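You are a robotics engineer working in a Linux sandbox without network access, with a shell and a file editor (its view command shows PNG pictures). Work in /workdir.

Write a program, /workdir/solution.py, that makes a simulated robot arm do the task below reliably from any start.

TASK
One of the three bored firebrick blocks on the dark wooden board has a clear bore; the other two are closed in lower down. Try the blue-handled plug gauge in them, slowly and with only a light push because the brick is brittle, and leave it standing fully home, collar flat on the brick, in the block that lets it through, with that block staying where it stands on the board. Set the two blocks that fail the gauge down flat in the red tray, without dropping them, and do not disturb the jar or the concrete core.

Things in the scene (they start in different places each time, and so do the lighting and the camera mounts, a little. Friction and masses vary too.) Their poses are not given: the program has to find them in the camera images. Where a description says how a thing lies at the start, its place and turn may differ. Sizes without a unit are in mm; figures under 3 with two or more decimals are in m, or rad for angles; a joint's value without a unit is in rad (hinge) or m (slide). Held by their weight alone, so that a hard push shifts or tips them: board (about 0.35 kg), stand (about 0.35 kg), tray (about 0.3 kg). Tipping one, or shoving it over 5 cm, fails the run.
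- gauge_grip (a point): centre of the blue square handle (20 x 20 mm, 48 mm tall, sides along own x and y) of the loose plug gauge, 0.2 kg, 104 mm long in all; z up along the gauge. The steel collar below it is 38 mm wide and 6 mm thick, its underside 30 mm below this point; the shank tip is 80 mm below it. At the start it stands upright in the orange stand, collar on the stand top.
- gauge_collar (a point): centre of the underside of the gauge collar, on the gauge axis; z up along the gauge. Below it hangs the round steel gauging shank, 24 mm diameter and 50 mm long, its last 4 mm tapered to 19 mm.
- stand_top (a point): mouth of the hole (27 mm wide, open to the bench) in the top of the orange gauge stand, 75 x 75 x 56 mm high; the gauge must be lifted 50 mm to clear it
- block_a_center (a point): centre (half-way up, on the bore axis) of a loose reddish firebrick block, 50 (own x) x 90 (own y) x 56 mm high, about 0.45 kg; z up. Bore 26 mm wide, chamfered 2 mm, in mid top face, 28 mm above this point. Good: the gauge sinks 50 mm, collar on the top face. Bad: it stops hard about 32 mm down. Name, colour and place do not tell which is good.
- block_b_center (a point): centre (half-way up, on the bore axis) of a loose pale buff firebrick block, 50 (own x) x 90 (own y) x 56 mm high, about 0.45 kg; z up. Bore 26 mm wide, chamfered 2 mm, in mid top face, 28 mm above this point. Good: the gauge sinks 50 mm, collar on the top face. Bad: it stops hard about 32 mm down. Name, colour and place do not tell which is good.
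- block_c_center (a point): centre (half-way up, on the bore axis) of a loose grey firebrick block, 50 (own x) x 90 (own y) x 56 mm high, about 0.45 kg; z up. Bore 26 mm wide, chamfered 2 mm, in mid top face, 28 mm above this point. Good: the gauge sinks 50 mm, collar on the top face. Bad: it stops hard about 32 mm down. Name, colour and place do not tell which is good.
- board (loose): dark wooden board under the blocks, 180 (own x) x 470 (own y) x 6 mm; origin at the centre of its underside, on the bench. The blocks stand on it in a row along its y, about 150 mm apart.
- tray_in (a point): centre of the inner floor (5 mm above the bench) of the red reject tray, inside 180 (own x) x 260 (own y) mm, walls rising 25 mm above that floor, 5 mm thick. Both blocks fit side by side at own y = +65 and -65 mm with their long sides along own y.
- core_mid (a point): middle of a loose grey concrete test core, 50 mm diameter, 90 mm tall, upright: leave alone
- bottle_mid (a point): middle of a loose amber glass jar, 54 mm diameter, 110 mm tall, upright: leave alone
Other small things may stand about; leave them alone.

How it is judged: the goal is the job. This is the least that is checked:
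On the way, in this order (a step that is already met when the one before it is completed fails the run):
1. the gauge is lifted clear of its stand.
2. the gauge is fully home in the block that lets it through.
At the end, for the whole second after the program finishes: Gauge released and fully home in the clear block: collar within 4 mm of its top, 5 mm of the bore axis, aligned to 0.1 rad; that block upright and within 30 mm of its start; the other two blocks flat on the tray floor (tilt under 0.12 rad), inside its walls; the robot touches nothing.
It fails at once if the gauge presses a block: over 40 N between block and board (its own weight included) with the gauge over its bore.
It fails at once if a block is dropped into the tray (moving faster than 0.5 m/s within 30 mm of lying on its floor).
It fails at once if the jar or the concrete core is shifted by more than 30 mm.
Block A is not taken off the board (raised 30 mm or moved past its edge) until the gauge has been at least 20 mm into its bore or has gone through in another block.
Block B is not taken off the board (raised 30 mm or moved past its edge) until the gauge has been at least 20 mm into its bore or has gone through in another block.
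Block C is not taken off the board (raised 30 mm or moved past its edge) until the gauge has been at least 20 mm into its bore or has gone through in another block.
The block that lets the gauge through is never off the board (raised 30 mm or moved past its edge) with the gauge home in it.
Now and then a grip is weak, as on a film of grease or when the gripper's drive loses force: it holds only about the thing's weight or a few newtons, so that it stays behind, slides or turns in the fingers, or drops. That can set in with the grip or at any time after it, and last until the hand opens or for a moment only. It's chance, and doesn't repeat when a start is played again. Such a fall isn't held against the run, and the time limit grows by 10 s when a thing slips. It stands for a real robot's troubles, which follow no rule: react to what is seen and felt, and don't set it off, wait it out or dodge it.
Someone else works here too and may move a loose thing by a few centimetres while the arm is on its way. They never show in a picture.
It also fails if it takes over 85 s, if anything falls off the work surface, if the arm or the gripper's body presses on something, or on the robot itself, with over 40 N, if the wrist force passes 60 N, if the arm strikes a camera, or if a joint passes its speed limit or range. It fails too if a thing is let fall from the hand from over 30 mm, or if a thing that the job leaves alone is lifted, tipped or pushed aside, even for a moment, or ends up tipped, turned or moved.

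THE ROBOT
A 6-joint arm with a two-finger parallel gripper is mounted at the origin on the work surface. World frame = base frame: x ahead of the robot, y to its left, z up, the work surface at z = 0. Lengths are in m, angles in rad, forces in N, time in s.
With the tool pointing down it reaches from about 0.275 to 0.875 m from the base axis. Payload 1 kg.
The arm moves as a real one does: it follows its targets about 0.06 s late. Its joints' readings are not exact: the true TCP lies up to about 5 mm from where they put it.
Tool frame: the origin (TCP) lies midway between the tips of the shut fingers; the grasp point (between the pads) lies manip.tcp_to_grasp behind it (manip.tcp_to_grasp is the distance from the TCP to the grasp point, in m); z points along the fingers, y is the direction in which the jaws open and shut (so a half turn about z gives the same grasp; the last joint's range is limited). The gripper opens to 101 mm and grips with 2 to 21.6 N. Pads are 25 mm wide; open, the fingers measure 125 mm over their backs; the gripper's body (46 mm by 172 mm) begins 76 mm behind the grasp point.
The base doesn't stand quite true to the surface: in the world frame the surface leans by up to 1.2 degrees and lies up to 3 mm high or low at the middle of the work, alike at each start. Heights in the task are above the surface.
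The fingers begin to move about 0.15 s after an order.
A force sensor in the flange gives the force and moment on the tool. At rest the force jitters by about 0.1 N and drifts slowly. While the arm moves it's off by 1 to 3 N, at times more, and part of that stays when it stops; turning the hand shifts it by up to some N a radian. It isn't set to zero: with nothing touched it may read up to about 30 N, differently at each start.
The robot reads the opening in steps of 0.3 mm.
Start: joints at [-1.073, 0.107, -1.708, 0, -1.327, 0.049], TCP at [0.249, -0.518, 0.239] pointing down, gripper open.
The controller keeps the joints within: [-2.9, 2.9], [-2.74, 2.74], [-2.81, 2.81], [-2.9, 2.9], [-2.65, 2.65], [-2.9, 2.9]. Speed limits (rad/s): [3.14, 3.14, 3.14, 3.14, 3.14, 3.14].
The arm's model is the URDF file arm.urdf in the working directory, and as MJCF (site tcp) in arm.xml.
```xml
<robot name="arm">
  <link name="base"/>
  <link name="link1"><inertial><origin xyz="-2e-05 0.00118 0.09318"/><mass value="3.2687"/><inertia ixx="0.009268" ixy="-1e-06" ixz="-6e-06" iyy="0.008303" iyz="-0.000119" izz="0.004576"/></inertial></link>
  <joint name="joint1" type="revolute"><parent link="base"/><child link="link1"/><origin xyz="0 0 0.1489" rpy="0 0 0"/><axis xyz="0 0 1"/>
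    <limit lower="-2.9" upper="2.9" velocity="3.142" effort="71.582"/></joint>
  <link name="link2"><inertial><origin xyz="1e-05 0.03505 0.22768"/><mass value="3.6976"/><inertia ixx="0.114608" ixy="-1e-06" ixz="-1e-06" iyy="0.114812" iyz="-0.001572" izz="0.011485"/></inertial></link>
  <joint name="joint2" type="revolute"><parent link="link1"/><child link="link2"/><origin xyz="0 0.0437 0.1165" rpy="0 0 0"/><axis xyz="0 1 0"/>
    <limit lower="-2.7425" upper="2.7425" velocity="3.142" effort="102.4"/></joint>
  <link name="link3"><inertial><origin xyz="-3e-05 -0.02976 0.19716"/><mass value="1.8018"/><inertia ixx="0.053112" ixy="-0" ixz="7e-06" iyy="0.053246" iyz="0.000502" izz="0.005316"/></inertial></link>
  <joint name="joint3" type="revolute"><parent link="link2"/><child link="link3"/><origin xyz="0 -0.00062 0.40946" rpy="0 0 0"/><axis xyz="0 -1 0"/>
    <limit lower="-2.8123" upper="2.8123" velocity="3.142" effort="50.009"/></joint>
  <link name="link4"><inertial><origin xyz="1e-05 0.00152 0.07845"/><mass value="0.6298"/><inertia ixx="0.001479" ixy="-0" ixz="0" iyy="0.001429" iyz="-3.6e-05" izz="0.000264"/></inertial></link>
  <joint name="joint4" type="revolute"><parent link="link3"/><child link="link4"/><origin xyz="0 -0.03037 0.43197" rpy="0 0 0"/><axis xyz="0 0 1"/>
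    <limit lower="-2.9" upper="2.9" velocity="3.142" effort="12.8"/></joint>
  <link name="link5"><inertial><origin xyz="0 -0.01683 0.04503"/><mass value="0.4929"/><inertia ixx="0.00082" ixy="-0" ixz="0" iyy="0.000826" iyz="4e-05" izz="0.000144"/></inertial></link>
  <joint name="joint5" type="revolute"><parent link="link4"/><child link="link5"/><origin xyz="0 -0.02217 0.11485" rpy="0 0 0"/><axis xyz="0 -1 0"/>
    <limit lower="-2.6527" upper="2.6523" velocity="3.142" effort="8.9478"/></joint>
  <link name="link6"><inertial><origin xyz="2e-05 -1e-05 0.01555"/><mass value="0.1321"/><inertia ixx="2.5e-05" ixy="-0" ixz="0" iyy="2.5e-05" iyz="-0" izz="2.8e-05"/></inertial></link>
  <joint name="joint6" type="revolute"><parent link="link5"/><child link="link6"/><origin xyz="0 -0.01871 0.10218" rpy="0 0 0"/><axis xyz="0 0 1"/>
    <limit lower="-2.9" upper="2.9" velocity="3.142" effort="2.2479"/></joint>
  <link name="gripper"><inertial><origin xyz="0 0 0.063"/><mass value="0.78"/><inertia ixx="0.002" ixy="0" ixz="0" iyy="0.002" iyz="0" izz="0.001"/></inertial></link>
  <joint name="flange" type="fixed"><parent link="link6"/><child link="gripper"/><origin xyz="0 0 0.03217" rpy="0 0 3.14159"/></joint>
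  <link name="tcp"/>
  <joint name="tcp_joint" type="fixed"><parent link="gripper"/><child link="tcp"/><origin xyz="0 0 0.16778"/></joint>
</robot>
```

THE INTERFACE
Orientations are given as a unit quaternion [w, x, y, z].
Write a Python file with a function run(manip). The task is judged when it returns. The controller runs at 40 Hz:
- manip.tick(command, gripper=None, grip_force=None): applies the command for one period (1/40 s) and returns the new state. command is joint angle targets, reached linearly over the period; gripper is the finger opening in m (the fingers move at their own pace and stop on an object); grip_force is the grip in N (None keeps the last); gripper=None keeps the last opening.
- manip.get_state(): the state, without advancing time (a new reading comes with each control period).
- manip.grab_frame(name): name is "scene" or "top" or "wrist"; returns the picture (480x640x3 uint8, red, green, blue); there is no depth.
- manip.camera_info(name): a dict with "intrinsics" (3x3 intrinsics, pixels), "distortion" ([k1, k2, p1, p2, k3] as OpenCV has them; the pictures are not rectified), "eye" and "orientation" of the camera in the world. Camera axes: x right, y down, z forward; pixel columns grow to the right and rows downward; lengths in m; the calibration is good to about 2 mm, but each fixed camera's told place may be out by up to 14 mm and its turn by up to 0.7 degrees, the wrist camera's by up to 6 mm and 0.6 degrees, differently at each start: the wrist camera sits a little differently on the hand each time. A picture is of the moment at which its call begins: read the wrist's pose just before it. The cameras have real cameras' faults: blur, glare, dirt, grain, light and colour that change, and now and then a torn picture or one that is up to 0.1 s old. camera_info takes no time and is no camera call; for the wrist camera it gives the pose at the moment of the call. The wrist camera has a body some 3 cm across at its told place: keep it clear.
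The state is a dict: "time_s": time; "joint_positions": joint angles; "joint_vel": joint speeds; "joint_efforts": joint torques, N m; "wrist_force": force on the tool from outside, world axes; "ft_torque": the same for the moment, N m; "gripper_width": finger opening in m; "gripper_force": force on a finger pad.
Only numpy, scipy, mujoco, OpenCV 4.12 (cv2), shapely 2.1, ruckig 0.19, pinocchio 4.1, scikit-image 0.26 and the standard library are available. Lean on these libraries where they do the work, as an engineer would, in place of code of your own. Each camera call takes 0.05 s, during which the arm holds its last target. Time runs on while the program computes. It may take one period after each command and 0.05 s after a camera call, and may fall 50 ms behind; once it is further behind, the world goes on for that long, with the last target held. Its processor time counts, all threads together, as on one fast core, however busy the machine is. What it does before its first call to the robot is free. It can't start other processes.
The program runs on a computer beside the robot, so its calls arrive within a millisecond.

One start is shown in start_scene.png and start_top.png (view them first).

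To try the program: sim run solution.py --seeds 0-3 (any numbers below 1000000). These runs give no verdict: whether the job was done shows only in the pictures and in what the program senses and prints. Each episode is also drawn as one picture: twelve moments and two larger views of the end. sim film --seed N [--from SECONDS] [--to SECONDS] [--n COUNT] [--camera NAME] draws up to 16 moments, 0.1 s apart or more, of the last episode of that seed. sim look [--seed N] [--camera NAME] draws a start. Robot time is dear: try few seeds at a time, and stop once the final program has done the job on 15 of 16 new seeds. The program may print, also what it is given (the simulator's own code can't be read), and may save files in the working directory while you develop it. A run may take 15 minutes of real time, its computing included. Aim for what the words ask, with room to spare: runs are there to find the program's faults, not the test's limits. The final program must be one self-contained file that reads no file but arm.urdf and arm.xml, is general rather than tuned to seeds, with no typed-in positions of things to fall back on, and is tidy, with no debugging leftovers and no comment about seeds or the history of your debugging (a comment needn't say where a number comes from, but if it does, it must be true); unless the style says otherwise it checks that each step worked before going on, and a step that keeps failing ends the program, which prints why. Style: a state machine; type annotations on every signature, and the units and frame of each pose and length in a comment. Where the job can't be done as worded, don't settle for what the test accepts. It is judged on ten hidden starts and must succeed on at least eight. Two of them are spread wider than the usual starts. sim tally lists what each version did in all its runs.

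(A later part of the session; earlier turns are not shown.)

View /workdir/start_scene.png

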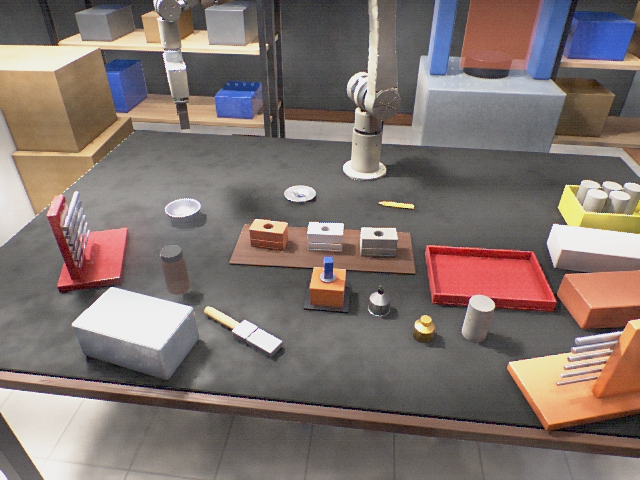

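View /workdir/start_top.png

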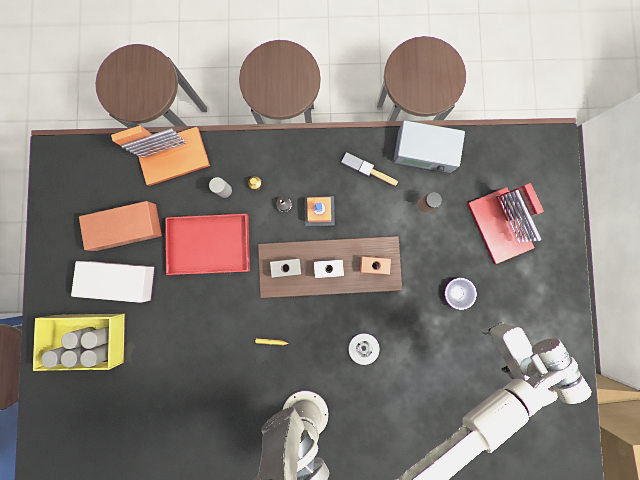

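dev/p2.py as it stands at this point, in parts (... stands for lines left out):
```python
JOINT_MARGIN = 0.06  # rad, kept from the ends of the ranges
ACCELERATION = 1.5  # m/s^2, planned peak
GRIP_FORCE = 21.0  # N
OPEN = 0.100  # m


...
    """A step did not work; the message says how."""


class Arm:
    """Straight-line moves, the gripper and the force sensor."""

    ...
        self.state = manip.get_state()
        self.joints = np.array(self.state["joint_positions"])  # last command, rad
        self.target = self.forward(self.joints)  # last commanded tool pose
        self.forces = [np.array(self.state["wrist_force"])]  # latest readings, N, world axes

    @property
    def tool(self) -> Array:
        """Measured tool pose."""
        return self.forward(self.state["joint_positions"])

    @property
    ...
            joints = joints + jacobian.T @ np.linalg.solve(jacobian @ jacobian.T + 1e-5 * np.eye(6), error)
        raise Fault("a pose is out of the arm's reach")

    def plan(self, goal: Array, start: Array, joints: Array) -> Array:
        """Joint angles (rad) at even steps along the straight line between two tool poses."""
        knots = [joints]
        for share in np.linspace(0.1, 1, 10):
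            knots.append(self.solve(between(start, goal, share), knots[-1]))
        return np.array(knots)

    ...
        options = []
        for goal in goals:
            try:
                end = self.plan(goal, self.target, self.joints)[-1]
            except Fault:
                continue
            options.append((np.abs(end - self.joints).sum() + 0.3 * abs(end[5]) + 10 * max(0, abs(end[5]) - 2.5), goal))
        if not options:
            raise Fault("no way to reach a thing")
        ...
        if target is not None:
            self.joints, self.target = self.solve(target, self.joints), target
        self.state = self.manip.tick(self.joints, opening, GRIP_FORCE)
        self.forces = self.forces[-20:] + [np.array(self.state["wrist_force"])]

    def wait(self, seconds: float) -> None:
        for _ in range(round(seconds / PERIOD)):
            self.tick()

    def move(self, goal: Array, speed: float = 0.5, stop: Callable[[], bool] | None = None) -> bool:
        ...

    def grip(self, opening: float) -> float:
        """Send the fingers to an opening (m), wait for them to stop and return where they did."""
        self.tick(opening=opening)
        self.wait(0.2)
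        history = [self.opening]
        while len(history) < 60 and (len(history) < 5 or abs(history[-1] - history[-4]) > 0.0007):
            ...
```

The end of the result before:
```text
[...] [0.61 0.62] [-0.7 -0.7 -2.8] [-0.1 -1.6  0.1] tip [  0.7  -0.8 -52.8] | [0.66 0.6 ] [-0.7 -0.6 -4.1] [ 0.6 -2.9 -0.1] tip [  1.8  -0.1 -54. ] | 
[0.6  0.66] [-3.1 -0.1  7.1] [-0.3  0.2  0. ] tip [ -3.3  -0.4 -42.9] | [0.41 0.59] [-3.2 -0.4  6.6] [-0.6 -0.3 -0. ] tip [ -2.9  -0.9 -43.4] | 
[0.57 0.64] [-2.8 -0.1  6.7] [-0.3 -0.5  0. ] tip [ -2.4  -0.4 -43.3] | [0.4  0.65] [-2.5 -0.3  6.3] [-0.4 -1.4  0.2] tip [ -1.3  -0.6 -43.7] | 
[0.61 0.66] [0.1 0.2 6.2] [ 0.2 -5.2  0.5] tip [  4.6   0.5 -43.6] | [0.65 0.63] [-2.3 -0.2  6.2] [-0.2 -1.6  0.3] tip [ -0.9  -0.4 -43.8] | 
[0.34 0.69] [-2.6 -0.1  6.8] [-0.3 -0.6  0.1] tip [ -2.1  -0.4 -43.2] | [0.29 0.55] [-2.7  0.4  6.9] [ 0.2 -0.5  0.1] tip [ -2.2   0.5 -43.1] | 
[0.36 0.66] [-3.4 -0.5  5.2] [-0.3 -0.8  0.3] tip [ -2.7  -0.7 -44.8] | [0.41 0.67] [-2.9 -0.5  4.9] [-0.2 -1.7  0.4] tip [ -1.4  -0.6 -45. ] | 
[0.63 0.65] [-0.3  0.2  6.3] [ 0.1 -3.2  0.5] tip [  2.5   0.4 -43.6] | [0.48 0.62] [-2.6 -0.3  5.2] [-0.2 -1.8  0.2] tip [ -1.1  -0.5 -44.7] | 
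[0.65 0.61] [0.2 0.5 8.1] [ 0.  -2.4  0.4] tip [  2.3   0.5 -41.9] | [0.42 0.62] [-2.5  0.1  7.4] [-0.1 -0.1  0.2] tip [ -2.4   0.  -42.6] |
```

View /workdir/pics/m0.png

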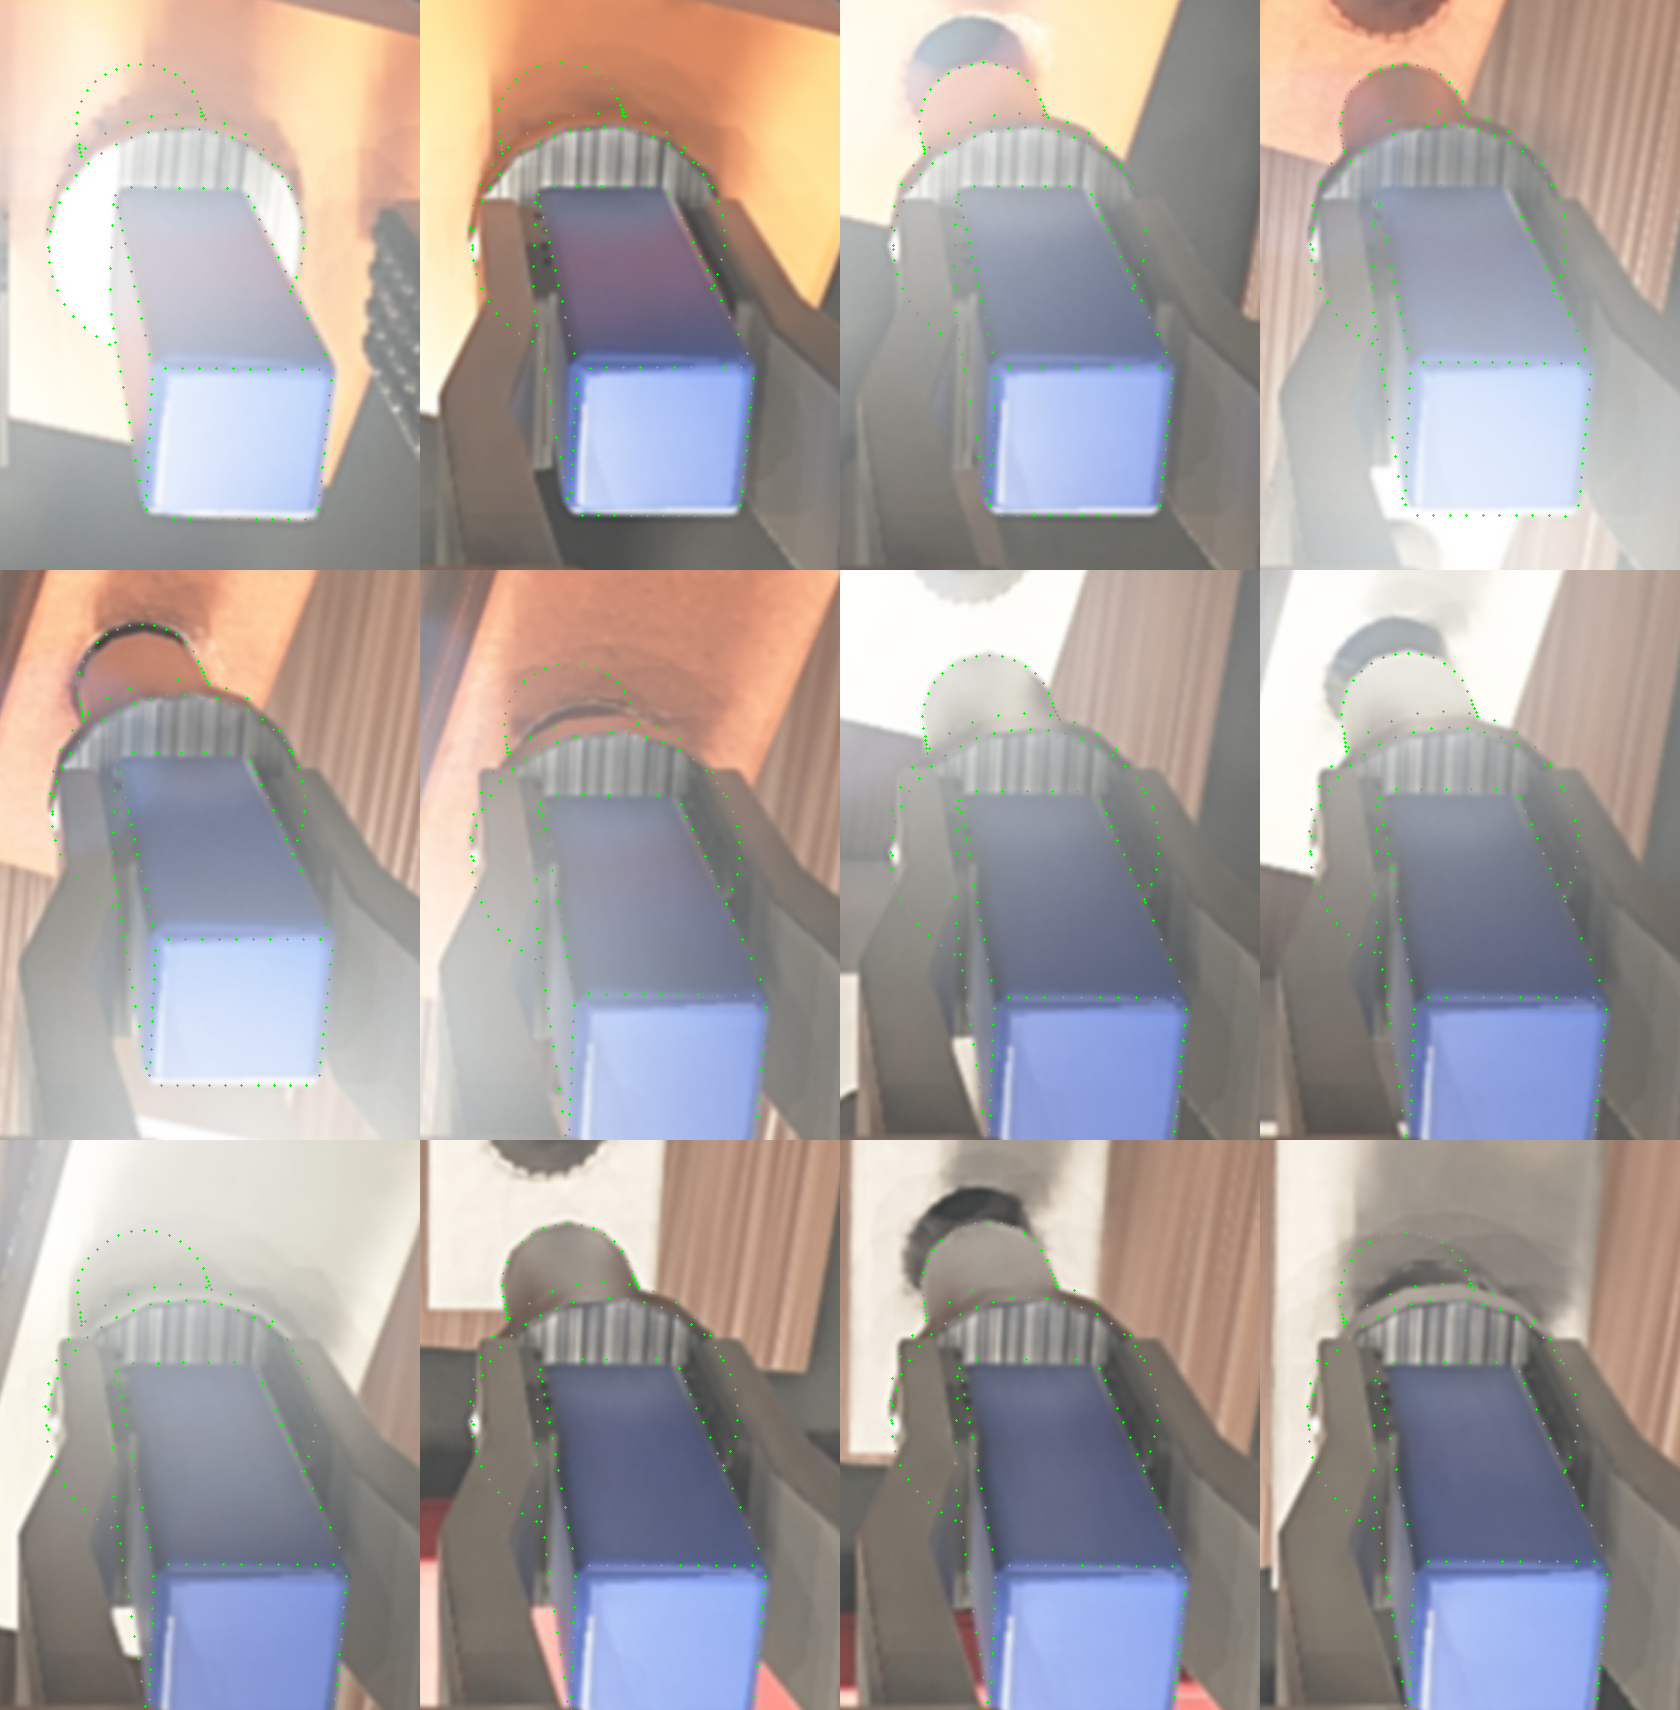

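```bash
cd /workdir; python3 - <<'E'
s=open('dev/p1.py').read()
def rep(a,b):
    global s
    assert a in s,a
    s=s.replace(a,b)
rep("from shapely.geometry import LineString, Point","from shapely.geometry import LineString, Point, Polygon")
rep("((0.014, -0.002, 0.016, -0.04, 0.004), (0.018, 0.0, 0.034, -0.09, -0.025))","((0.013, 0.0, 0.016, -0.03, 0.004), (0.016, 0.008, 0.034, -0.09, -0.025))")
rep("TRAY = Shape(np.vstack([rectangle(*TRAY_SIZE, 0.008)]))","TRAY = Shape(rectangle(*TRAY_SIZE, 0.005))")
rep("STAND = Shape(rectangle(*STAND_SIZE, 0.003), [centred_solid(0.03, 0.03, STAND_SIZE[2], STAND_SIZE[2] + GAUGE_TOP)])",
"""HELD_GAUGE = Shape(GAUGE.edges[np.abs(GAUGE.edges[:, 5]) < 0.5], GAUGE_SOLIDS, shank=True)  # pads hide the long edges
STAND = Shape(rectangle(*STAND_SIZE, 0.003), [centred_solid(0.03, 0.03, STAND_SIZE[2], STAND_SIZE[2] + GAUGE_TOP)])""")
rep("""np.pi / 2, {"blue": circle(0.006, GAUGE_TOP, 8)})
""","""np.pi / 2, {"blue": circle(0.006, GAUGE_TOP, 8)})
# A fallen gauge, in a frame on the ground under its collar with x towards the handle.
FALLEN_GAUGE_TOP = Template(
    0.02,
    np.vstack([line((x0, y0, 0.02), (x1, y1, 0.02), 0.004) for side in (1, -1) for x0, y0, x1, y1 in (
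        (COLLAR_HEIGHT, side * 0.0115, GAUGE_TOP, side * 0.0115), (GAUGE_TOP, 0, GAUGE_TOP, side * 0.01),
        (0, side * SHANK_RADIUS, -SHANK_LENGTH, side * SHANK_RADIUS), (-SHANK_LENGTH, 0, -SHANK_LENGTH, side * 0.01),
        (0, side * COLLAR_RADIUS, COLLAR_HEIGHT, side * COLLAR_RADIUS),
        (COLLAR_HEIGHT, 0, COLLAR_HEIGHT, side * COLLAR_RADIUS))]),
    2 * np.pi, {"blue": line((0.012, 0, 0.03), (0.05, 0, 0.03), 0.005)})
""")
rep("ON_SURFACE = np.array([0.02, 0.02, 0.0003, 0.001, 0.001, 0.2])","ON_SURFACE = np.array([0.02, 0.02, 0.0005, 0.002, 0.002, 0.2])")
rep("ANY_HEIGHT = np.array([0.02, 0.02, 0.02, 0.004, 0.004, 0.2])","""FALLEN = np.array([0.01, 0.01, 0.01, 0.1, 0.1, 0.1])
IN_BORE = np.array([0.0007, 0.0007, 0.004, 0.005, 0.005, 0.2])
HELD_STILL = np.array([0.0005, 0.0005, 0.0005, 0.005, 0.005, 0.01])
HELD_LOOSELY = np.array([0.002, 0.002, 0.003, 0.02, 0.02, 0.02])
GOOD_SUPPORT = 0.55""")
rep("dict[str, Array], float]:","dict[str, Array], Array]:")
rep("the worst sighting's median misfit","each sighting's median misfit")
rep("max(float(np.median(np.abs(errors))) for errors in misfits(best))","np.array([np.median(np.abs(errors)) for errors in misfits(best)])")
rep("np.r_[[0.004] * 3, [0.007] * 3, 0.003, 0.015","np.r_[0.004, 0.004, 0.002, [0.007] * 3, 0.005, 0.015")
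rep("""    def search(self""","""    def best_fit(self, shape: Shape, guesses: Sequence[Array], sigma: Array,
                 reaches: Sequence[int] = (6, 4, 3, 2)) -> Fit:
        return max((self.refine(shape, guess, sigma, reaches) for guess in guesses), key=lambda fit: fit.support)

    def shows(self, point: Array) -> bool:
        \"\"\"Whether a point (m, world) lies well inside the picture.\"\"\"
        pixel = self.project(apply(inverse(self.camera), [point]))[0]
        return bool(np.all((pixel > 45) & (pixel < np.array(self.image.shape[1::-1]) - 45)))

    def search(self""")
open('dev/p1.py','w').write(s)

s=open('dev/p2.py').read()
rep('''class Arm:''','''class Lost(Fault):
    """The thing being handled is no longer where it should be."""


class Arm:''')
rep('''        self.forces = [np''','''        self.held_width = 0.0  # m between the pads while a thing is held, else 0
        self.forces = [np''')
rep('''[np.array(self.state["wrist_force"])]

    def wait''','''[np.array(self.state["wrist_force"])]
        if self.held_width and self.opening < self.held_width - 0.006:
            self.held_width = 0.0
            raise Lost("the thing slipped out of the fingers")

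    def wait''')
a=s.index("    def move(");b=s.index("    def grip(")
s=s[:a]+'''    def move(self, goal: Array, speed: float = 0.5, bump: float = 16.0) -> None:
        """Move the tool straight to a pose at a peak speed (m/s); back off if the force changes by `bump` (N)."""
        start = self.target
        distance = float(np.linalg.norm(goal[:3, 3] - start[:3, 3]))
        sweep = 10 * float(np.abs(np.diff(self.plan(goal), axis=0)).max())
        duration = max(1.875 * distance / speed, 1.875 * sweep / JOINT_SPEED,
                       np.sqrt(5.8 * distance / ACCELERATION), np.sqrt(0.7 * sweep), 0.1)
        turn = float(np.linalg.norm(turn_of(inverse(start) @ goal)))
        tare, trail = self.force(3), []
        for phase in np.linspace(0, 1, int(duration / PERIOD) + 2)[1:]:
            share = phase ** 3 * (10 - 15 * phase + 6 * phase ** 2)
            trail.append(self.target)
            self.tick(between(start, goal, share))
            if np.linalg.norm(self.force(2) - tare) > bump + FORCE_PER_TURN * turn * share:
                for earlier in trail[:-11:-1]:
                    self.tick(earlier)
                self.wait(0.2)
                raise Fault("the hand bumped into something")

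    def press(self, up: Array, travel: float, speed: float, push: float) -> bool:
        """Creep against the direction `up` (world) for at most `travel` (m) at `speed` (m/s), giving way
        sideways, until a push of about `push` (N) stops the tool; then ease off. True if it was stopped.
        """
        self.wait(0.15)
        start, tare = self.target, self.force(4)
        advance, aside, heights = 0.0, np.zeros(3), []
        stopped = False
        while not stopped and advance < travel and len(heights) * PERIOD < travel / speed + 3:
            force = self.force(2) - tare
            against = float(force @ up)
            sideways = force - against * up
            aside += unit(sideways) * np.clip(np.linalg.norm(sideways) - 1.5, 0, 3) * 0.002 * PERIOD
            aside *= 0.006 / max(0.006, np.linalg.norm(aside))
            advance += speed * PERIOD * np.clip((push - against) / (0.6 * push), 0, 1)
            self.tick(pose(aside - advance * up) @ start)
            heights.append(self.tool[:3, 3] @ up)
            stopped = against > 0.7 * push and len(heights) > 8 and heights[-9] - heights[-1] < 0.0005
        self.move(pose(up * max(0.0, heights[-1] - self.target[:3, 3] @ up - 0.0005)) @ self.target, bump=30.0)
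        return stopped

'''+s[b:]
rep('''    def plan(self, goal: Array, start: Array, joints: Array) -> Array:
        """Joint angles (rad) at even steps along the straight line between two tool poses."""
        knots = [joints]''','''    def plan(self, goal: Array) -> Array:
        """Joint angles (rad) at even steps along the straight line to a tool pose."""
        knots = [self.joints]''')
rep("knots.append(self.solve(between(start, goal, share)","knots.append(self.solve(between(self.target, goal, share)")
rep("end = self.plan(goal, self.target, self.joints)[-1]","knots = self.plan(goal)")
rep("options.append((np.abs(end - self.joints).sum() + 0.3 * abs(end[5]) + 10 * max(0, abs(end[5]) - 2.5), goal))",
"""wind_up = abs(knots[-1, 5])
            options.append((np.abs(np.diff(knots, axis=0)).sum() + 0.3 * wind_up + 10 * max(0, wind_up - 2.5), goal))""")
rep('''        self.tick(opening=opening)
''','''        self.held_width = 0.0
        self.tick(opening=opening)
''')
rep("OPEN = 0.100  # m","FORCE_PER_TURN = 10.0  # N/rad allowed for the sensor's shift when the hand turns")
open('dev/p2.py','w').write(s)
E
cat > dev/p3.py <<'E'


# ---------------------------------------------------------------------------------------------
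# The job
# ---------------------------------------------------------------------------------------------

DOWN = pose(turn=(np.pi, 0, 0))  # the tool pointing down, in a frame whose z is up
WORK_AREA, WORK_EXTENT = shift(0.55), (0.33, 0.65)  # middle (world) and half sizes (m) of the reach ahead
TRAVEL_HEIGHT = 0.150  # m, empty fingertips above the surface
CARRY_HEIGHT = 0.120  # m, a carried block's underside above the surface
PASSING_GAP = 0.100  # m, from a carried block's middle to the standing gauge
HOVER = 0.030  # m, the carried gauge's tip above a block
TRIAL_LIFT = 0.014  # m, after which a new grip is checked
GAUGE_TIP_HEIGHT = COLLAR_HEIGHT + 0.008  # m, fingertips in the gauge frame: the collar ends any slide
BLOCK_TIP_HEIGHT = 0.023  # m, fingertips in the block frame
GAUGE_OPENING, BLOCK_OPENING = 0.052, 0.078  # m
BLOCKED_DEPTH = 0.032  # m, where a closed bore stops the gauge
DEPTH_TOLERANCE = 0.007  # m
PROBE_SPEED, PROBE_PUSH = 0.020, 6.0  # m/s, N
MAX_FAULTS = 4  # per state, since the job last made progress


class State(Enum):
    SURVEY = auto()
    CALIBRATE = auto()
    TAKE_GAUGE = auto()
    LIFT_GAUGE = auto()
    TRY_BORE = auto()
    CHECK_GAUGE = auto()
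    FIND_GAUGE = auto()
    TAKE_FALLEN_GAUGE = auto()
    TAKE_BLOCK = auto()
    CARRY_BLOCK = auto()
    PLACE_BLOCK = auto()
    FIND_BLOCK = auto()
    DONE = auto()


@dataclass(eq=False)
class Thing:
    name: str
    shape: Shape
    template: Template
    pose: Array  # own frame in the world, as last seen
    rest: float = 0.0  # m, its underside above the work surface

    @property
    def top(self) -> Array:
        """Pose of the middle of its top face."""
        return self.pose @ shift(z=self.template.level)


def distance(a: Array, b: Array) -> float:
    """Level distance (m) between two poses."""
    return float(np.linalg.norm(a[:2, 3] - b[:2, 3]))


def tilt(frame: Array) -> float:
    """Angle (rad) between a frame's z and its parent's."""
    return float(np.arccos(np.clip(frame[2, 2], -1, 1)))


def footprint(frame: Array, width: float, length: float) -> Polygon:
    """A rectangle (m) centred in a frame, seen from above in that frame's parent."""
    return Polygon(apply(frame, corners(width, length, 0))[:, :2])


class Job:
    """The state machine: each state is a method that returns the next state or raises a Fault."""

    board: Thing
    tray: Thing
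    stand: Thing
    holder: Thing  # the stand or block that the gauge was last put in
    block: Thing  # the block being taken to the tray

    def __init__(self, manip: Any) -> None:
        self.arm = Arm(manip)
        self.cameras = Cameras(self.arm)
        self.home = self.arm.target  # tool pose that leaves the fixed cameras' view clear
        self.surface = WORK_AREA  # pose of the work surface, z along its normal
        self.blocks: list[Thing] = []
        self.blocked: list[Thing] = []
        self.trayed: list[Thing] = []
        self.clear: Thing | None = None
        self.gauge = np.eye(4)  # world pose while it is out of the hand
        self.gauge_depth = SHANK_LENGTH  # m, its tip below the top of the holder
        self.in_hand = np.eye(4)  # pose of the held thing in the tool frame
        self.firm = True  # whether it has stayed as it was gripped
        self.faults: Counter[State] = Counter()

    def run(self) -> None:
        # State: its method, the state after a fault, the state after losing the thing in hand.
        table: dict[State, tuple[Callable[[], State], State, State]] = {
            State.SURVEY: (self.survey, State.SURVEY, State.SURVEY),
            State.CALIBRATE: (self.calibrate, State.SURVEY, State.SURVEY),
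            State.TAKE_GAUGE: (self.take_gauge, State.TAKE_GAUGE, State.FIND_GAUGE),
            State.LIFT_GAUGE: (self.lift_gauge, State.TAKE_GAUGE, State.FIND_GAUGE),
            State.TRY_BORE: (self.try_bore, State.TRY_BORE, State.FIND_GAUGE),
            State.CHECK_GAUGE: (self.check_gauge, State.CHECK_GAUGE, State.FIND_GAUGE),
            State.FIND_GAUGE: (self.find_gauge, State.FIND_GAUGE, State.FIND_GAUGE),
            State.TAKE_FALLEN_GAUGE: (self.take_fallen_gauge, State.FIND_GAUGE, State.FIND_GAUGE),
            State.TAKE_BLOCK: (self.take_block, State.TAKE_BLOCK, State.FIND_BLOCK),
            State.CARRY_BLOCK: (self.carry_block, State.CARRY_BLOCK, State.FIND_BLOCK),
            State.PLACE_BLOCK: (self.place_block, State.PLACE_BLOCK, State.FIND_BLOCK),
            State.FIND_BLOCK: (self.find_block, State.FIND_BLOCK, State.FIND_BLOCK),
        }
        state = State.SURVEY
        while state is not State.DONE:
            step, after_fault, after_loss = table[state]
            try:
                state = step()
            except Fault as fault:
                self.report(f"{state.name}: {fault}")
                self.faults[state] += 1
                if self.faults[state] >= MAX_FAULTS:
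                    self.report(f"giving up: {state.name} keeps failing ({fault})")
                    return
                state = after_loss if isinstance(fault, Lost) else after_fault
        self.report("done: the gauge is home and both closed blocks are in the tray")

    def report(self, text: str) -> None:
        print(f"{self.arm.state['time_s']:5.1f} s  {text}")

    # Helpers -----------------------------------------------------------------------------------

    @property
    def up(self) -> Array:
        """Unit normal of the work surface, world axes."""
        return self.surface[:3, 2]

    def height(self, frame: Array) -> float:
        """Height (m) of a pose above the work surface."""
        return float((frame[:3, 3] - self.surface[:3, 3]) @ self.up)

    def level(self, frame: Array, height: float) -> Array:
        """A pose with the same place and heading, upright at a height (m) above the work surface."""
        local = inverse(self.surface) @ frame
        return self.surface @ shift(local[0, 3], local[1, 3], height, yaw_of(local))

    def rise(self, height: float = TRAVEL_HEIGHT, speed: float = 0.4) -> None:
        """Raise the TCP straight up to at least a height (m) above the work surface."""
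        climb = height - self.height(self.arm.target)
        if climb > 0.002:
            self.arm.move(pose(climb * self.up) @ self.arm.target, speed)

    def hover(self, frame: Array, height: float, ways: int = 2) -> None:
        """Bring the empty hand over a pose, the TCP at a height (m) and the tool's x along the pose's y,
        or at the easiest of `ways` even turns from that.
        """
        self.rise()
        self.arm.move(self.arm.easiest([self.level(frame, height) @ shift(yaw=np.pi / 2 + 2 * np.pi * k / ways) @ DOWN
                                        for k in range(ways)]))

    def sight(self, view: View, thing: Thing, sigma: Array = ON_SURFACE) -> Fit | None:
        """Look for a thing within a few centimetres of where it was last seen."""
        cell = 0.003 if thing is self.tray else 0.0015
        matches = view.search(thing.template, self.level(thing.pose, thing.rest), (0.06, 0.06), cell, 0.5, count=4)
        fits = [(score, view.refine(thing.shape, guess, sigma)) for score, guess in matches]
        _, fit = max(fits, key=lambda pair: 2 * pair[0] + pair[1].support)
        return fit if fit.support > GOOD_SUPPORT and len(fit.points) >= 35 else None

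    def locate(self, view: View, thing: Thing) -> None:
        fit = self.sight(view, thing, ON_SURFACE if thing.rest == BOARD_SIZE[2] else NEAR_SURFACE)
        if fit is None:
            raise Fault(f"cannot see the {thing.name}")
        thing.pose = self.level(fit.pose, thing.rest)

    def close_on(self, grasp: Array, target: Array, width: float, opening: float) -> None:
        """Advance to a tool pose and grip a thing `width` (m) wide that lies at the pose `target`."""
        self.arm.move(grasp @ shift(z=-0.06), 0.3)
        self.arm.move(grasp, 0.10, bump=8.0)
        found = self.arm.grip(0.0)
        if abs(found - width) > 0.004:
            self.arm.grip(opening)
            raise Fault(f"the fingers closed to {found * 1000:.0f} mm instead of {width * 1000:.0f}")
        self.arm.held_width = found
        self.in_hand, self.firm = inverse(grasp) @ target, True

    def check_grip(self, view: View, shape: Shape) -> None:
        """See whether the held thing has slid or swung in the fingers, and follow it if so."""
        still = view.refine(shape, view.tool @ self.in_hand, HELD_STILL, (4, 3, 2))
        if still.support > 0.7:
            return
        pads = shift(z=-self.arm.manip.tcp_to_grasp)
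        guesses = [view.tool @ pads @ pose(turn=(0, swing, 0)) @ inverse(pads) @ self.in_hand @ shift(z=slide)
                   for slide in np.arange(-0.025, 0.011, 0.005) for swing in (0, -0.12, 0.12, -0.25, 0.25)]
        rough = sorted((view.refine(shape, guess, HELD_LOOSELY, (8, 4)) for guess in guesses), key=lambda fit: -fit.support)
        moved = view.best_fit(shape, [fit.pose for fit in rough[:4]], HELD_LOOSELY, (3, 2))
        change = inverse(view.tool @ self.in_hand) @ moved.pose
        if moved.support > max(still.support + 0.1, 0.5) and (np.linalg.norm(change[:3, 3]) > 0.005 or tilt(change) > 0.08):
            self.in_hand, self.firm = inverse(view.tool) @ moved.pose, False
            self.report(f"the held thing has moved {np.linalg.norm(change[:3, 3]) * 1000:.0f} mm "
                        f"and {tilt(change):.2f} rad in the fingers")

    def trial_lift(self, shape: Shape, opening: float) -> None:
        """Lift the held thing a little; if it does not come along firmly, put it back and let go."""
        try:
            self.arm.move(pose(TRIAL_LIFT * self.up) @ self.arm.target, 0.06)
            self.check_grip(self.cameras.view(), shape)
            if not self.firm:
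                self.arm.press(self.up, TRIAL_LIFT, 0.03, PROBE_PUSH)
                raise Fault("the grip is weak")
        except Fault:
            self.arm.grip(opening)
            raise

    # Finding things ----------------------------------------------------------------------------

    def survey(self) -> State:
        """Find everything roughly with a fixed camera, changing cameras after a failure."""
        self.arm.move(self.home)
        view = self.cameras.view(("top", "scene")[(self.faults[State.SURVEY] + self.faults[State.CALIBRATE]) % 2])

        def find(name: str, shape: Shape, template: Template, cell: float, least: float) -> Thing:
            score, found = view.search(template, WORK_AREA, WORK_EXTENT, cell)[0]
            if score < least:
                raise Fault(f"cannot find the {name}")
            return Thing(name, shape, template, view.refine(shape, found, NEAR_SURFACE, (3, 2)).pose)

        self.board = find("board", BOARD, BOARD_TOP, 0.005, 0.38)
        self.tray = find("tray", TRAY, TRAY_TOP, 0.005, 0.52)
        self.stand = self.holder = find("stand", STAND, STAND_TOP, 0.004, 0.52)
        matches = view.search(BLOCK_TOP, self.board.pose @ shift(z=BOARD_SIZE[2]), (0.09, 0.235), 0.003, count=3, apart=0.07)
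        if matches[-1][0] < 0.42:
            raise Fault("cannot find three blocks on the board")
        row = sorted((found for _, found in matches), key=lambda found: distance(found, self.tray.pose))
        self.blocks = [Thing(f"{name} block", BLOCK, BLOCK_TOP, found, BOARD_SIZE[2])
                       for name, found in zip(("first", "middle", "last"), row)]
        return State.CALIBRATE

    def calibrate(self) -> State:
        """Measure the wrist camera's mount and the surface's lean from views a quarter turn apart."""
        things = {thing.name: thing for thing in [*self.blocks, self.stand]}
        middle = self.level(between(self.board.pose, self.stand.pose, 0.2), 0.0)
        middle[:3, :3] = self.board.pose[:3, :3]
        sightings = []
        for spot, height in ((middle @ shift(yaw=np.pi / 2), 0.27), (middle, 0.27), (self.stand.pose, 0.16)):
            self.hover(spot, height, 4 if spot is self.stand.pose else 2)
            view = self.cameras.view()
            for thing in things.values():
                fit = self.sight(view, thing, NEAR_SURFACE) if view.shows(thing.top[:3, 3]) else None
                if fit is not None:
                    thing.pose = fit.pose
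                    sightings.append((view, thing.name, fit))
        heights = {name: thing.rest for name, thing in things.items()}
        while any(a[1] == b[1] and abs(wrap(yaw_of(a[0].tool) - yaw_of(b[0].tool))) > 1 for a in sightings for b in sightings):
            mount, surface, poses, misfits = calibrate(sightings, heights, self.cameras.mount, self.surface)
            if misfits.max() < 0.9:
                self.cameras.mount, self.surface = mount, surface
                for name, found in poses.items():
                    things[name].pose = found
                return State.TAKE_GAUGE
            del sightings[misfits.argmax()]
        raise Fault("the wrist camera's views do not agree")

    # The gauge ---------------------------------------------------------------------------------

    def gauge_in(self, view: View, holder: Thing) -> Fit:
        """The best fit of the gauge standing in a holder, home or stopped short."""
        guesses = [view.search(HANDLE_TOP, holder.top @ shift(z=proud), (0.002, 0.002), 0.0008)[0][1]
                   for proud in ((0.0,) if holder is self.stand else (0.0, SHANK_LENGTH - BLOCKED_DEPTH))]
        return view.best_fit(GAUGE_HEAD, guesses, IN_BORE)

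    def see_standing_gauge(self) -> None:
        """Look at the gauge in its holder and note its pose and depth."""
        self.arm.tick(opening=GAUGE_OPENING)
        self.rise()
        spot = self.level(self.holder.pose, 0.0) @ shift(yaw=yaw_of(self.arm.target) - yaw_of(self.holder.pose))
        height = self.height(self.holder.top) + GAUGE_TOP + 0.05 + 0.02 * self.faults[State.TAKE_GAUGE]
        self.hover(spot, height, 4)
        view = self.cameras.view()
        self.locate(view, self.holder)
        fit = self.gauge_in(view, self.holder)
        if fit.support < 0.5:
            raise Lost(f"the gauge is not in the {self.holder.name}")
        proud = self.height(fit.pose) - self.height(self.holder.top)
        self.gauge_depth = SHANK_LENGTH if proud < (SHANK_LENGTH - BLOCKED_DEPTH) / 2 else BLOCKED_DEPTH
        self.gauge = self.level(fit.pose, self.height(self.holder.top) + SHANK_LENGTH - self.gauge_depth)

    def take_gauge(self) -> State:
        self.see_standing_gauge()
        grasp = self.arm.easiest([self.gauge @ shift(z=GAUGE_TIP_HEIGHT, yaw=k * np.pi / 2) @ DOWN for k in range(4)])
        self.close_on(grasp, self.gauge, HANDLE_WIDTH, GAUGE_OPENING)
        return State.LIFT_GAUGE

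    def lift_gauge(self) -> State:
        self.trial_lift(HELD_GAUGE, GAUGE_OPENING)
        self.raise_gauge()
        return State.TRY_BORE

    def raise_gauge(self) -> None:
        """Draw the held gauge straight up until its tip is clear above the blocks."""
        climb = BOARD_SIZE[2] + BLOCK_HEIGHT + HOVER + SHANK_LENGTH - self.height(self.arm.target @ self.in_hand)
        self.rise(self.height(self.arm.target) + climb, 0.12)

    def tool_over(self, block: Thing, gap: float) -> Array:
        """Tool pose that holds the gauge upright with its tip `gap` (m) above a block's bore."""
        collar, to_tool = block.top @ shift(z=SHANK_LENGTH + gap), inverse(self.in_hand)
        back = -to_tool[:3, 2]
        if back[2] > 0.9:
            first = yaw_of(self.arm.target) - yaw_of(collar @ to_tool)
            yaws = first + np.arange(4) * np.pi / 2
        else:  # a slanting hand leans along the row, where nothing tall stands
            yaws = np.array([0.5, -0.5]) * np.pi - np.arctan2(back[1], back[0])
        return self.arm.easiest([collar @ shift(yaw=yaw) @ to_tool for yaw in yaws])

    def try_bore(self) -> State:
        """Ease the gauge into the nearest untried bore and judge the bore by the depth reached."""
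        untried = [self.clear] if self.clear else [block for block in self.blocks if block not in self.blocked]
        block = min(untried, key=lambda block: distance(block.pose, self.arm.target))
        self.raise_gauge()
        over = self.tool_over(block, HOVER)
        aside = (0.025 + 0.012 * self.faults[State.TRY_BORE]) * unit(over[:3, 0] * (1, 1, 0))
        self.arm.move(pose(-aside) @ over, 0.35)
        view = self.cameras.view()
        self.check_grip(view, HELD_GAUGE)
        view.screens += [carried(solid, self.in_hand) for solid in GAUGE_SOLIDS]
        self.locate(view, block)
        self.arm.move(self.tool_over(block, 0.007), 0.08, bump=8.0)
        self.holder = block
        self.arm.press(self.up, SHANK_LENGTH + 0.015, PROBE_SPEED, PROBE_PUSH)
        self.check_grip(self.cameras.view(), HELD_GAUGE)
        depth = SHANK_LENGTH + self.height(block.top) - self.height(self.arm.tool @ self.in_hand)
        self.report(f"the gauge stops {depth * 1000:.0f} mm down in the {block.name}")
        if depth > SHANK_LENGTH - DEPTH_TOLERANCE:
            self.arm.grip(GAUGE_OPENING)
            return State.CHECK_GAUGE
        if abs(depth - BLOCKED_DEPTH) > DEPTH_TOLERANCE:
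            raise Fault("that is neither home nor the depth of a closed bore")
        self.reject(block)
        if self.firm and tilt(self.in_hand @ DOWN) < 0.1:
            return State.LIFT_GAUGE
        self.arm.grip(GAUGE_OPENING)
        return State.TAKE_GAUGE

    def reject(self, block: Thing) -> None:
        """Note a closed bore; if that leaves no clear one, doubt the verdicts and start over."""
        if block is self.clear:
            raise Fault("the gauge no longer goes through the clear block")
        self.blocked.append(block)
        if len(self.blocked) == len(self.blocks):
            self.blocked.clear()
            raise Fault("all three bores seem closed")

    def check_gauge(self) -> State:
        """Confirm by sight that the released gauge stands home, before and after the blocks are moved."""
        self.see_standing_gauge()
        if self.gauge_depth < SHANK_LENGTH:
            self.report(f"the gauge stands proud of the {self.holder.name}")
            self.reject(self.holder)
            return State.TAKE_GAUGE
        self.clear = self.holder
        self.faults.clear()
        return self.next_block() if len(self.trayed) < 2 else State.DONE

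    def search_view(self, spot: Array, failures: int) -> tuple[View, Array, tuple[float, float]]:
        """A view in which to search for a lost thing, with the middle and half sizes (m) of the area:
        the wrist camera's over the spot or, after an odd number of failures, the top camera's.
        """
        if failures % 2:
            self.rise(self.height(self.home))
            self.arm.move(self.home)
            return self.cameras.view("top"), self.surface, WORK_EXTENT
        self.hover(spot, 0.26, 4)
        return self.cameras.view(), self.level(spot, 0.0), (0.18, 0.18)

    def find_gauge(self) -> State:
        """Look for a lost gauge: first in the holes it may have dropped into, then lying about."""
        if self.faults[State.FIND_GAUGE] == 0:
            self.gauge = self.level(self.arm.target, 0.0)
        self.arm.grip(BLOCK_OPENING)
        view, area, extent = self.search_view(self.gauge, self.faults[State.FIND_GAUGE])
        score, fallen = view.search(FALLEN_GAUGE_TOP, area, extent, 0.002 if view.tool is not None else 0.003)[0]
        for holder in [self.stand, *self.blocks]:
            if view.tool is not None and view.shows(holder.top[:3, 3]) and self.gauge_in(view, holder).support > 0.65:
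                self.holder = holder
                return State.CHECK_GAUGE if holder is self.clear else State.TAKE_GAUGE
        if score < 0.45:
            raise Fault("cannot find the gauge")
        self.gauge = fallen
        return State.TAKE_FALLEN_GAUGE

    def take_fallen_gauge(self) -> State:
        """Grip a lying gauge at a slant, so that the hand can turn it upright and still clear the blocks."""
        self.arm.tick(opening=GAUGE_OPENING)
        self.hover(self.gauge @ shift(0.02, yaw=np.pi / 2), TRAVEL_HEIGHT)
        view = self.cameras.view()
        on_board = footprint(self.board.pose, *BOARD_SIZE[:2]).contains(Point(self.gauge[:2, 3]))
        ground = self.level(self.gauge, BOARD_SIZE[2] * on_board)
        ground = view.search(FALLEN_GAUGE_TOP, ground, (0.06, 0.06), 0.0015)[0][1]
        guesses = [ground @ pose((0, 0, COLLAR_RADIUS), (0, np.pi / 2 - rise, 0)) @ shift(yaw=roll)
                   for rise in (0.15, -0.19) for roll in np.arange(4) * np.pi / 8]
        fit = view.best_fit(GAUGE, guesses, np.array([0.001, 0.001, 0.004, 0.03, 0.03, 0.2]) * 2, (8, 6, 4, 3, 2))
        if fit.support < 0.45:
            raise Fault("cannot make out how the gauge lies")
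        axis = fit.pose[:3, 2]
        jaws = unit(np.cross(self.up, axis))
        lying = fit.pose.copy()
        lying[:3, :3] = np.column_stack([np.cross(jaws, axis), jaws, axis])
        slant = lying @ pose((0, 0, 0.032), (0, -0.9, 0)) @ DOWN @ shift(z=self.arm.manip.tcp_to_grasp)
        grasp = self.arm.easiest([slant, slant @ shift(yaw=np.pi)])
        self.arm.move(pose(0.10 * self.up) @ grasp)
        self.close_on(grasp, lying, HANDLE_WIDTH, GAUGE_OPENING)
        self.rise(0.20, 0.2)
        self.arm.move(self.tool_over(self.blocks[1], 0.07), 0.3)
        self.faults[State.FIND_GAUGE] = 0
        return State.TRY_BORE

    # The closed blocks -------------------------------------------------------------------------

    def next_block(self) -> State:
        waiting = [block for block in self.blocks if block is not self.clear and block not in self.trayed]
        if not waiting:
            return State.CHECK_GAUGE
        self.block = waiting[0]
        return State.TAKE_BLOCK

    def take_block(self) -> State:
        block = self.block
        self.arm.tick(opening=BLOCK_OPENING)
        self.hover(block.pose, TRAVEL_HEIGHT + 0.02 * self.faults[State.TAKE_BLOCK])
        view = self.cameras.view()
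        fit = self.sight(view, block) if tilt(inverse(self.surface) @ block.pose) < 0.03 else None
        fit = fit or view.refine(BLOCK, block.pose, FALLEN, (8, 6, 4, 3, 2))
        if fit.support < GOOD_SUPPORT:
            raise Lost(f"cannot see the {block.name}")
        block.pose = fit.pose
        tips = BLOCK_TIP_HEIGHT + (0.0 if block.rest == BOARD_SIZE[2] else 0.010)
        grasp = self.arm.easiest([block.pose @ shift(z=tips, yaw=side * np.pi / 2) @ DOWN for side in (1, -1)])
        self.close_on(grasp, block.pose, BLOCK_SIZE[0], BLOCK_OPENING)
        self.trial_lift(BLOCK, BLOCK_OPENING)
        return State.CARRY_BLOCK

    def tool_holding(self, frame: Array) -> Array:
        """Tool pose that holds the block at a pose, or half a turn from it."""
        return self.arm.easiest([frame @ shift(yaw=yaw) @ inverse(self.in_hand) for yaw in (0, np.pi)])

    def raise_block(self) -> None:
        self.rise(self.height(self.arm.target) + CARRY_HEIGHT - self.height(self.arm.target @ self.in_hand), 0.25)

    def carry_block(self) -> State:
        """Bring the block towards the tray, round the standing gauge and never over it."""
        self.raise_block()
        start = self.arm.target @ self.in_hand
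        route = LineString([start[:2, 3], self.tray.pose[:2, 3]])
        if route.distance(Point(self.gauge[:2, 3])) < 0.9 * PASSING_GAP:
            ahead = unit(self.tray.pose[:3, 3] - self.gauge[:3, 3]) * (1, 1, 0)
            beside = np.cross(self.up, ahead)
            beside *= -np.sign(beside @ self.gauge[:3, 3])
            for along in (-0.07, 0.07):
                spot = start.copy()
                spot[:3, 3] = self.gauge[:3, 3] + PASSING_GAP * beside + along * ahead
                self.arm.move(self.tool_holding(self.level(spot, CARRY_HEIGHT)), 0.35)
        return State.PLACE_BLOCK

    def free_slot(self, forward: float) -> Array | None:
        """A pose on the tray floor (tray frame) clear of the blocks there, trying y's sign `forward` first."""
        taken = [footprint(inverse(self.tray.pose) @ block.pose, *BLOCK_SIZE[:2]) for block in self.trayed]
        for y in np.outer((TRAY_SLOT, TRAY_SLOT + 0.01), (forward, -forward)).flat:
            slot = shift(y=y, z=TRAY_WALL)
            if all(footprint(slot, *BLOCK_SIZE[:2]).distance(other) > 0.012 for other in taken):
                return slot
        return None

    def place_block(self) -> State:
        """Lower the block onto the tray floor by touch, let go and confirm that it lies there."""
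        self.raise_block()
        over = self.tool_holding(self.level(self.tray.pose, CARRY_HEIGHT))
        forward = float(np.sign(over[:3, 0] @ self.tray.pose[:3, 1]))
        self.arm.move(pose(0.04 * forward * self.tray.pose[:3, 1]) @ over, 0.35)
        view = self.cameras.view()
        self.check_grip(view, BLOCK)
        view.screens += [carried(solid, self.in_hand) for solid in BLOCK.solids]
        before = self.tray.pose
        self.locate(view, self.tray)
        for other in self.trayed:
            other.pose = self.tray.pose @ inverse(before) @ other.pose
        slot = self.free_slot(forward)
        if slot is None:
            raise Fault("no room in the tray")
        goal = self.tray.pose @ slot
        self.arm.move(self.tool_holding(goal @ shift(z=0.08)), 0.25)
        self.arm.move(self.tool_holding(goal @ shift(z=0.010)), 0.12, bump=8.0)
        self.arm.press(self.up, 0.022, 0.025, 7.5)
        if self.height(self.arm.tool @ self.in_hand) > TRAY_WALL + 0.012:
            raise Fault("the block stopped above the tray floor")
        self.arm.grip(BLOCK_OPENING)
        self.block.pose, self.block.rest = goal, TRAY_WALL
        self.rise()
        fit = self.sight(self.cameras.view(), self.block, NEAR_SURFACE)
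        if fit is None or not self.accept(fit.pose):
            raise Lost("the block does not lie flat in the tray")
        return self.next_block()

    def accept(self, found: Array) -> bool:
        """Count the block, seen at a pose, as put away if it lies flat in the tray and leaves room."""
        local = inverse(self.tray.pose) @ found
        floor = footprint(np.eye(4), TRAY_SIZE[0] - TRAY_WALL, TRAY_SIZE[1] - TRAY_WALL)
        if tilt(local) > 0.08 or local[2, 3] > 0.02 or not floor.contains(footprint(local, *BLOCK_SIZE[:2])):
            return False
        self.block.pose = found
        self.trayed.append(self.block)
        if len(self.trayed) == 1 and self.free_slot(1.0) is None:
            self.trayed.clear()
            return False
        self.faults.clear()
        return True

    def find_block(self) -> State:
        """Look for a lost block, flat or propped on something."""
        block = self.block
        if self.faults[State.FIND_BLOCK] == 0:
            block.pose = self.level(self.arm.target, 0.0)
        self.arm.grip(BLOCK_OPENING)
        view, area, extent = self.search_view(block.pose, self.faults[State.FIND_BLOCK])
        others = [other for other in self.blocks if other is not block]
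        matches = [found for _, found in view.search(BLOCK_TOP, area @ shift(z=0.008), extent, 0.003, count=6, apart=0.02)
                   if all(distance(found, other.pose) > 0.045 for other in others)]
        props = [pose((0, 0, lift), turn) for lift, turn in (
            (0, (0, 0, 0)), (0.012, (0.3, 0, 0)), (0.012, (-0.3, 0, 0)), (0.01, (0, 0.4, 0)), (0.01, (0, -0.4, 0)))]
        top = shift(z=BLOCK_HEIGHT)
        guesses = [found @ top @ prop @ inverse(top) for found in matches[:3] for prop in props]
        fit = view.best_fit(BLOCK, guesses, FALLEN, (8, 6, 4, 3, 2)) if guesses else None
        if fit is None or fit.support < 0.62:
            raise Fault("cannot find the block standing the right way up")
        block.pose, block.rest = fit.pose, self.height(fit.pose)
        self.faults[State.FIND_BLOCK] = 0
        return self.next_block() if view.tool is not None and self.accept(fit.pose) else State.TAKE_BLOCK


def run(manip: Any) -> None:
    Job(manip).run()
E
python3 - <<'E'
s=open('dev/p1.py').read()
s=s.replace("from dataclasses","from collections import Counter\nfrom dataclasses")
s=s.replace("def hidden_by(",'''def carried(solid: Array, frame: Array) -> Array:
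    """A solid carried from a frame into its parent, grown by 1.5 mm."""
    normals = solid[:, :3] @ frame[:3, :3].T
    return np.column_stack([normals, solid[:, 3] + normals @ frame[:3, 3] + 0.0015])


def hidden_by(''')
open('solution.py','w').write(s+open('dev/p2.py').read()+open('dev/p3.py').read())
E
cat > dev/hook.py <<'E'


# ---- development instrumentation ----
import pickle as _pk, time as _t, os as _os
DROP=None
_V=[];_job=[None];_L=[]
_view=Cameras.view
def _v(self,name='wrist'):
    v=_view(self,name);_V.append(dict(v=v,t=self.arm.state['time_s'],cam=v.camera.copy(),fits=[],H=_job[0].in_hand.copy(),st=_job[0].cur));return v
Cameras.view=_v
def _log(txt): _L.append(f"{_job[0].arm.state['time_s']:5.1f}   {txt}")
def _f(P): return f"{(P[:3,3]*1e3).round(1)} {np.degrees(turn_of(P)).round(1)}"
_sight=Job.sight
def _s(self,view,thing,*a):
    f=_sight(self,view,thing,*a)
    if f is None:_log(f'sight {thing.name} NONE')
    else:_V[-1]['fits'].append(f.pixels);_log(f"sight {thing.name} {f.support:.2f} n={len(f.points)} moved {distance(f.pose,thing.pose)*1e3:.1f}")
    return f
Job.sight=_s
_bf=View.best_fit
def _b(self,*a):
    f=_bf(self,*a);_V[-1]['fits'].append(f.pixels);_log(f'best_fit {f.support:.2f} n={len(f.points)} {_f(f.pose)}');return f
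View.best_fit=_b
_rf=View.refine
def _r(self,sh,g,sig,*a):
    f=_rf(self,sh,g,sig,*a)
    if sig is HELD_STILL:_V[-1]['fits'].append(f.pixels);_log(f'still {f.support:.2f} n={len(f.points)} {_f(inverse(g)@f.pose)}')
    return f
View.refine=_r
_cal=calibrate
def calibrate(s,h,m,su):
    r=_cal(s,h,m,su);_log(f'cal mount {_f(inverse(m)@r[0])} surf {_f(r[1])} {r[3].round(2)}');return r
_press=Arm.press
def _p(self,*a):
    r=_press(self,*a);_log(f'press {r} h={_job[0].height(self.tool@_job[0].in_hand)*1e3:.1f}');return r
Arm.press=_p
for _n in [s.name.lower() for s in State if s is not State.DONE]:
    def _w(fn,n):
        def g(self):
            self.cur=n;self.t0=self.arm.state['time_s'];self.n[n]+=1;_log(n.upper());return fn(self)
        return g
    setattr(Job,_n,_w(getattr(Job,_n),_n))
_rep=Job.report
def _rp(self,t):_log('** '+t);_rep(self,t)
Job.report=_rp
class _M:
    def __init__(s,m):s.m=m;s.tcp_to_grasp=m.tcp_to_grasp;s.get_state=m.get_state;s.grab_frame=m.grab_frame;s.camera_info=m.camera_info;s.ph=0;s.T=[]
    def tick(s,q,g=None,f=None):
        j=_job[0]
        if DROP and j and j.cur==DROP[0] and j.n[j.cur]==DROP[1] and s.ph==0 and j.arm.state['time_s']>j.t0+DROP[2]:
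            s.ph=1;s.k=0;g=j.arm.opening+.008;_log('INJECTED DROP')
        elif s.ph==1:
            s.k+=1
            if s.k==10:g=0.;s.ph=2
        r=s.m.tick(q,g,f);s.T.append(np.r_[r['time_s'],r['wrist_force'],r['gripper_width'],r['gripper_force'],q,r['joint_positions']]);return r
def run(manip):
    _V.clear();_L.clear();_job[0]=None
    m=_M(manip);j=Job(m);_job[0]=j;j.cur='';j.n=Counter()
    try:j.run()
    finally:
        k=0
        while _os.path.exists(f'data/r{k}.pkl'):k+=1
        open(f'data/r{k}.log','w').write('\n'.join(_L)+'\n')
        _pk.dump(([dict(img=d['v'].image.astype(np.uint8),K=d['v'].intrinsics,tool=d['v'].tool,**{a:d[a] for a in ('t','cam','fits','H','st')}) for d in _V],np.array(m.T)),open(f'data/r{k}.pkl','wb'))
        print('record',k)
E
cat > dev/go.sh <<'E'
cd /workdir; cat solution.py dev/hook.py | sed "s/^DROP=None/DROP=${2:-None}/" > dev/dbg.py; sim run dev/dbg.py --seeds $1
E
cat > dev/show.py <<'E'
import sys,pickle,cv2,numpy as np
V,T=pickle.load(open(f'/workdir/data/r{sys.argv[1]}.pkl','rb'))
a,b=(float(x) for x in sys.argv[2:4]) if len(sys.argv)>2 else (0,999)
V=[d for d in V if a<=d['t']<=b];out=[]
for d in V:
    im=d['img'][:,:,::-1].copy()
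    for k,f in enumerate(d['fits']):
        for u in f:cv2.circle(im,tuple(np.rint(u).astype(int)),1,[(0,255,0),(0,255,255),(255,0,255)][k%3],-1)
    cv2.putText(im,f"{d['t']:.1f} {d['st']}",(5,25),0,.8,(0,255,255),2);out.append(im)
c=3 if len(out)<=9 else 5
while len(out)%c:out.append(out[0]*0)
im=np.vstack([np.hstack(out[i:i+c]) for i in range(0,len(out),c)])
cv2.imwrite('/workdir/pics/m0.png',im if c==3 else cv2.resize(im,None,fx=.6,fy=.6,interpolation=cv2.INTER_AREA))
E
sh dev/go.sh 3; cat data/r0.log; python3 dev/show.py 0
```

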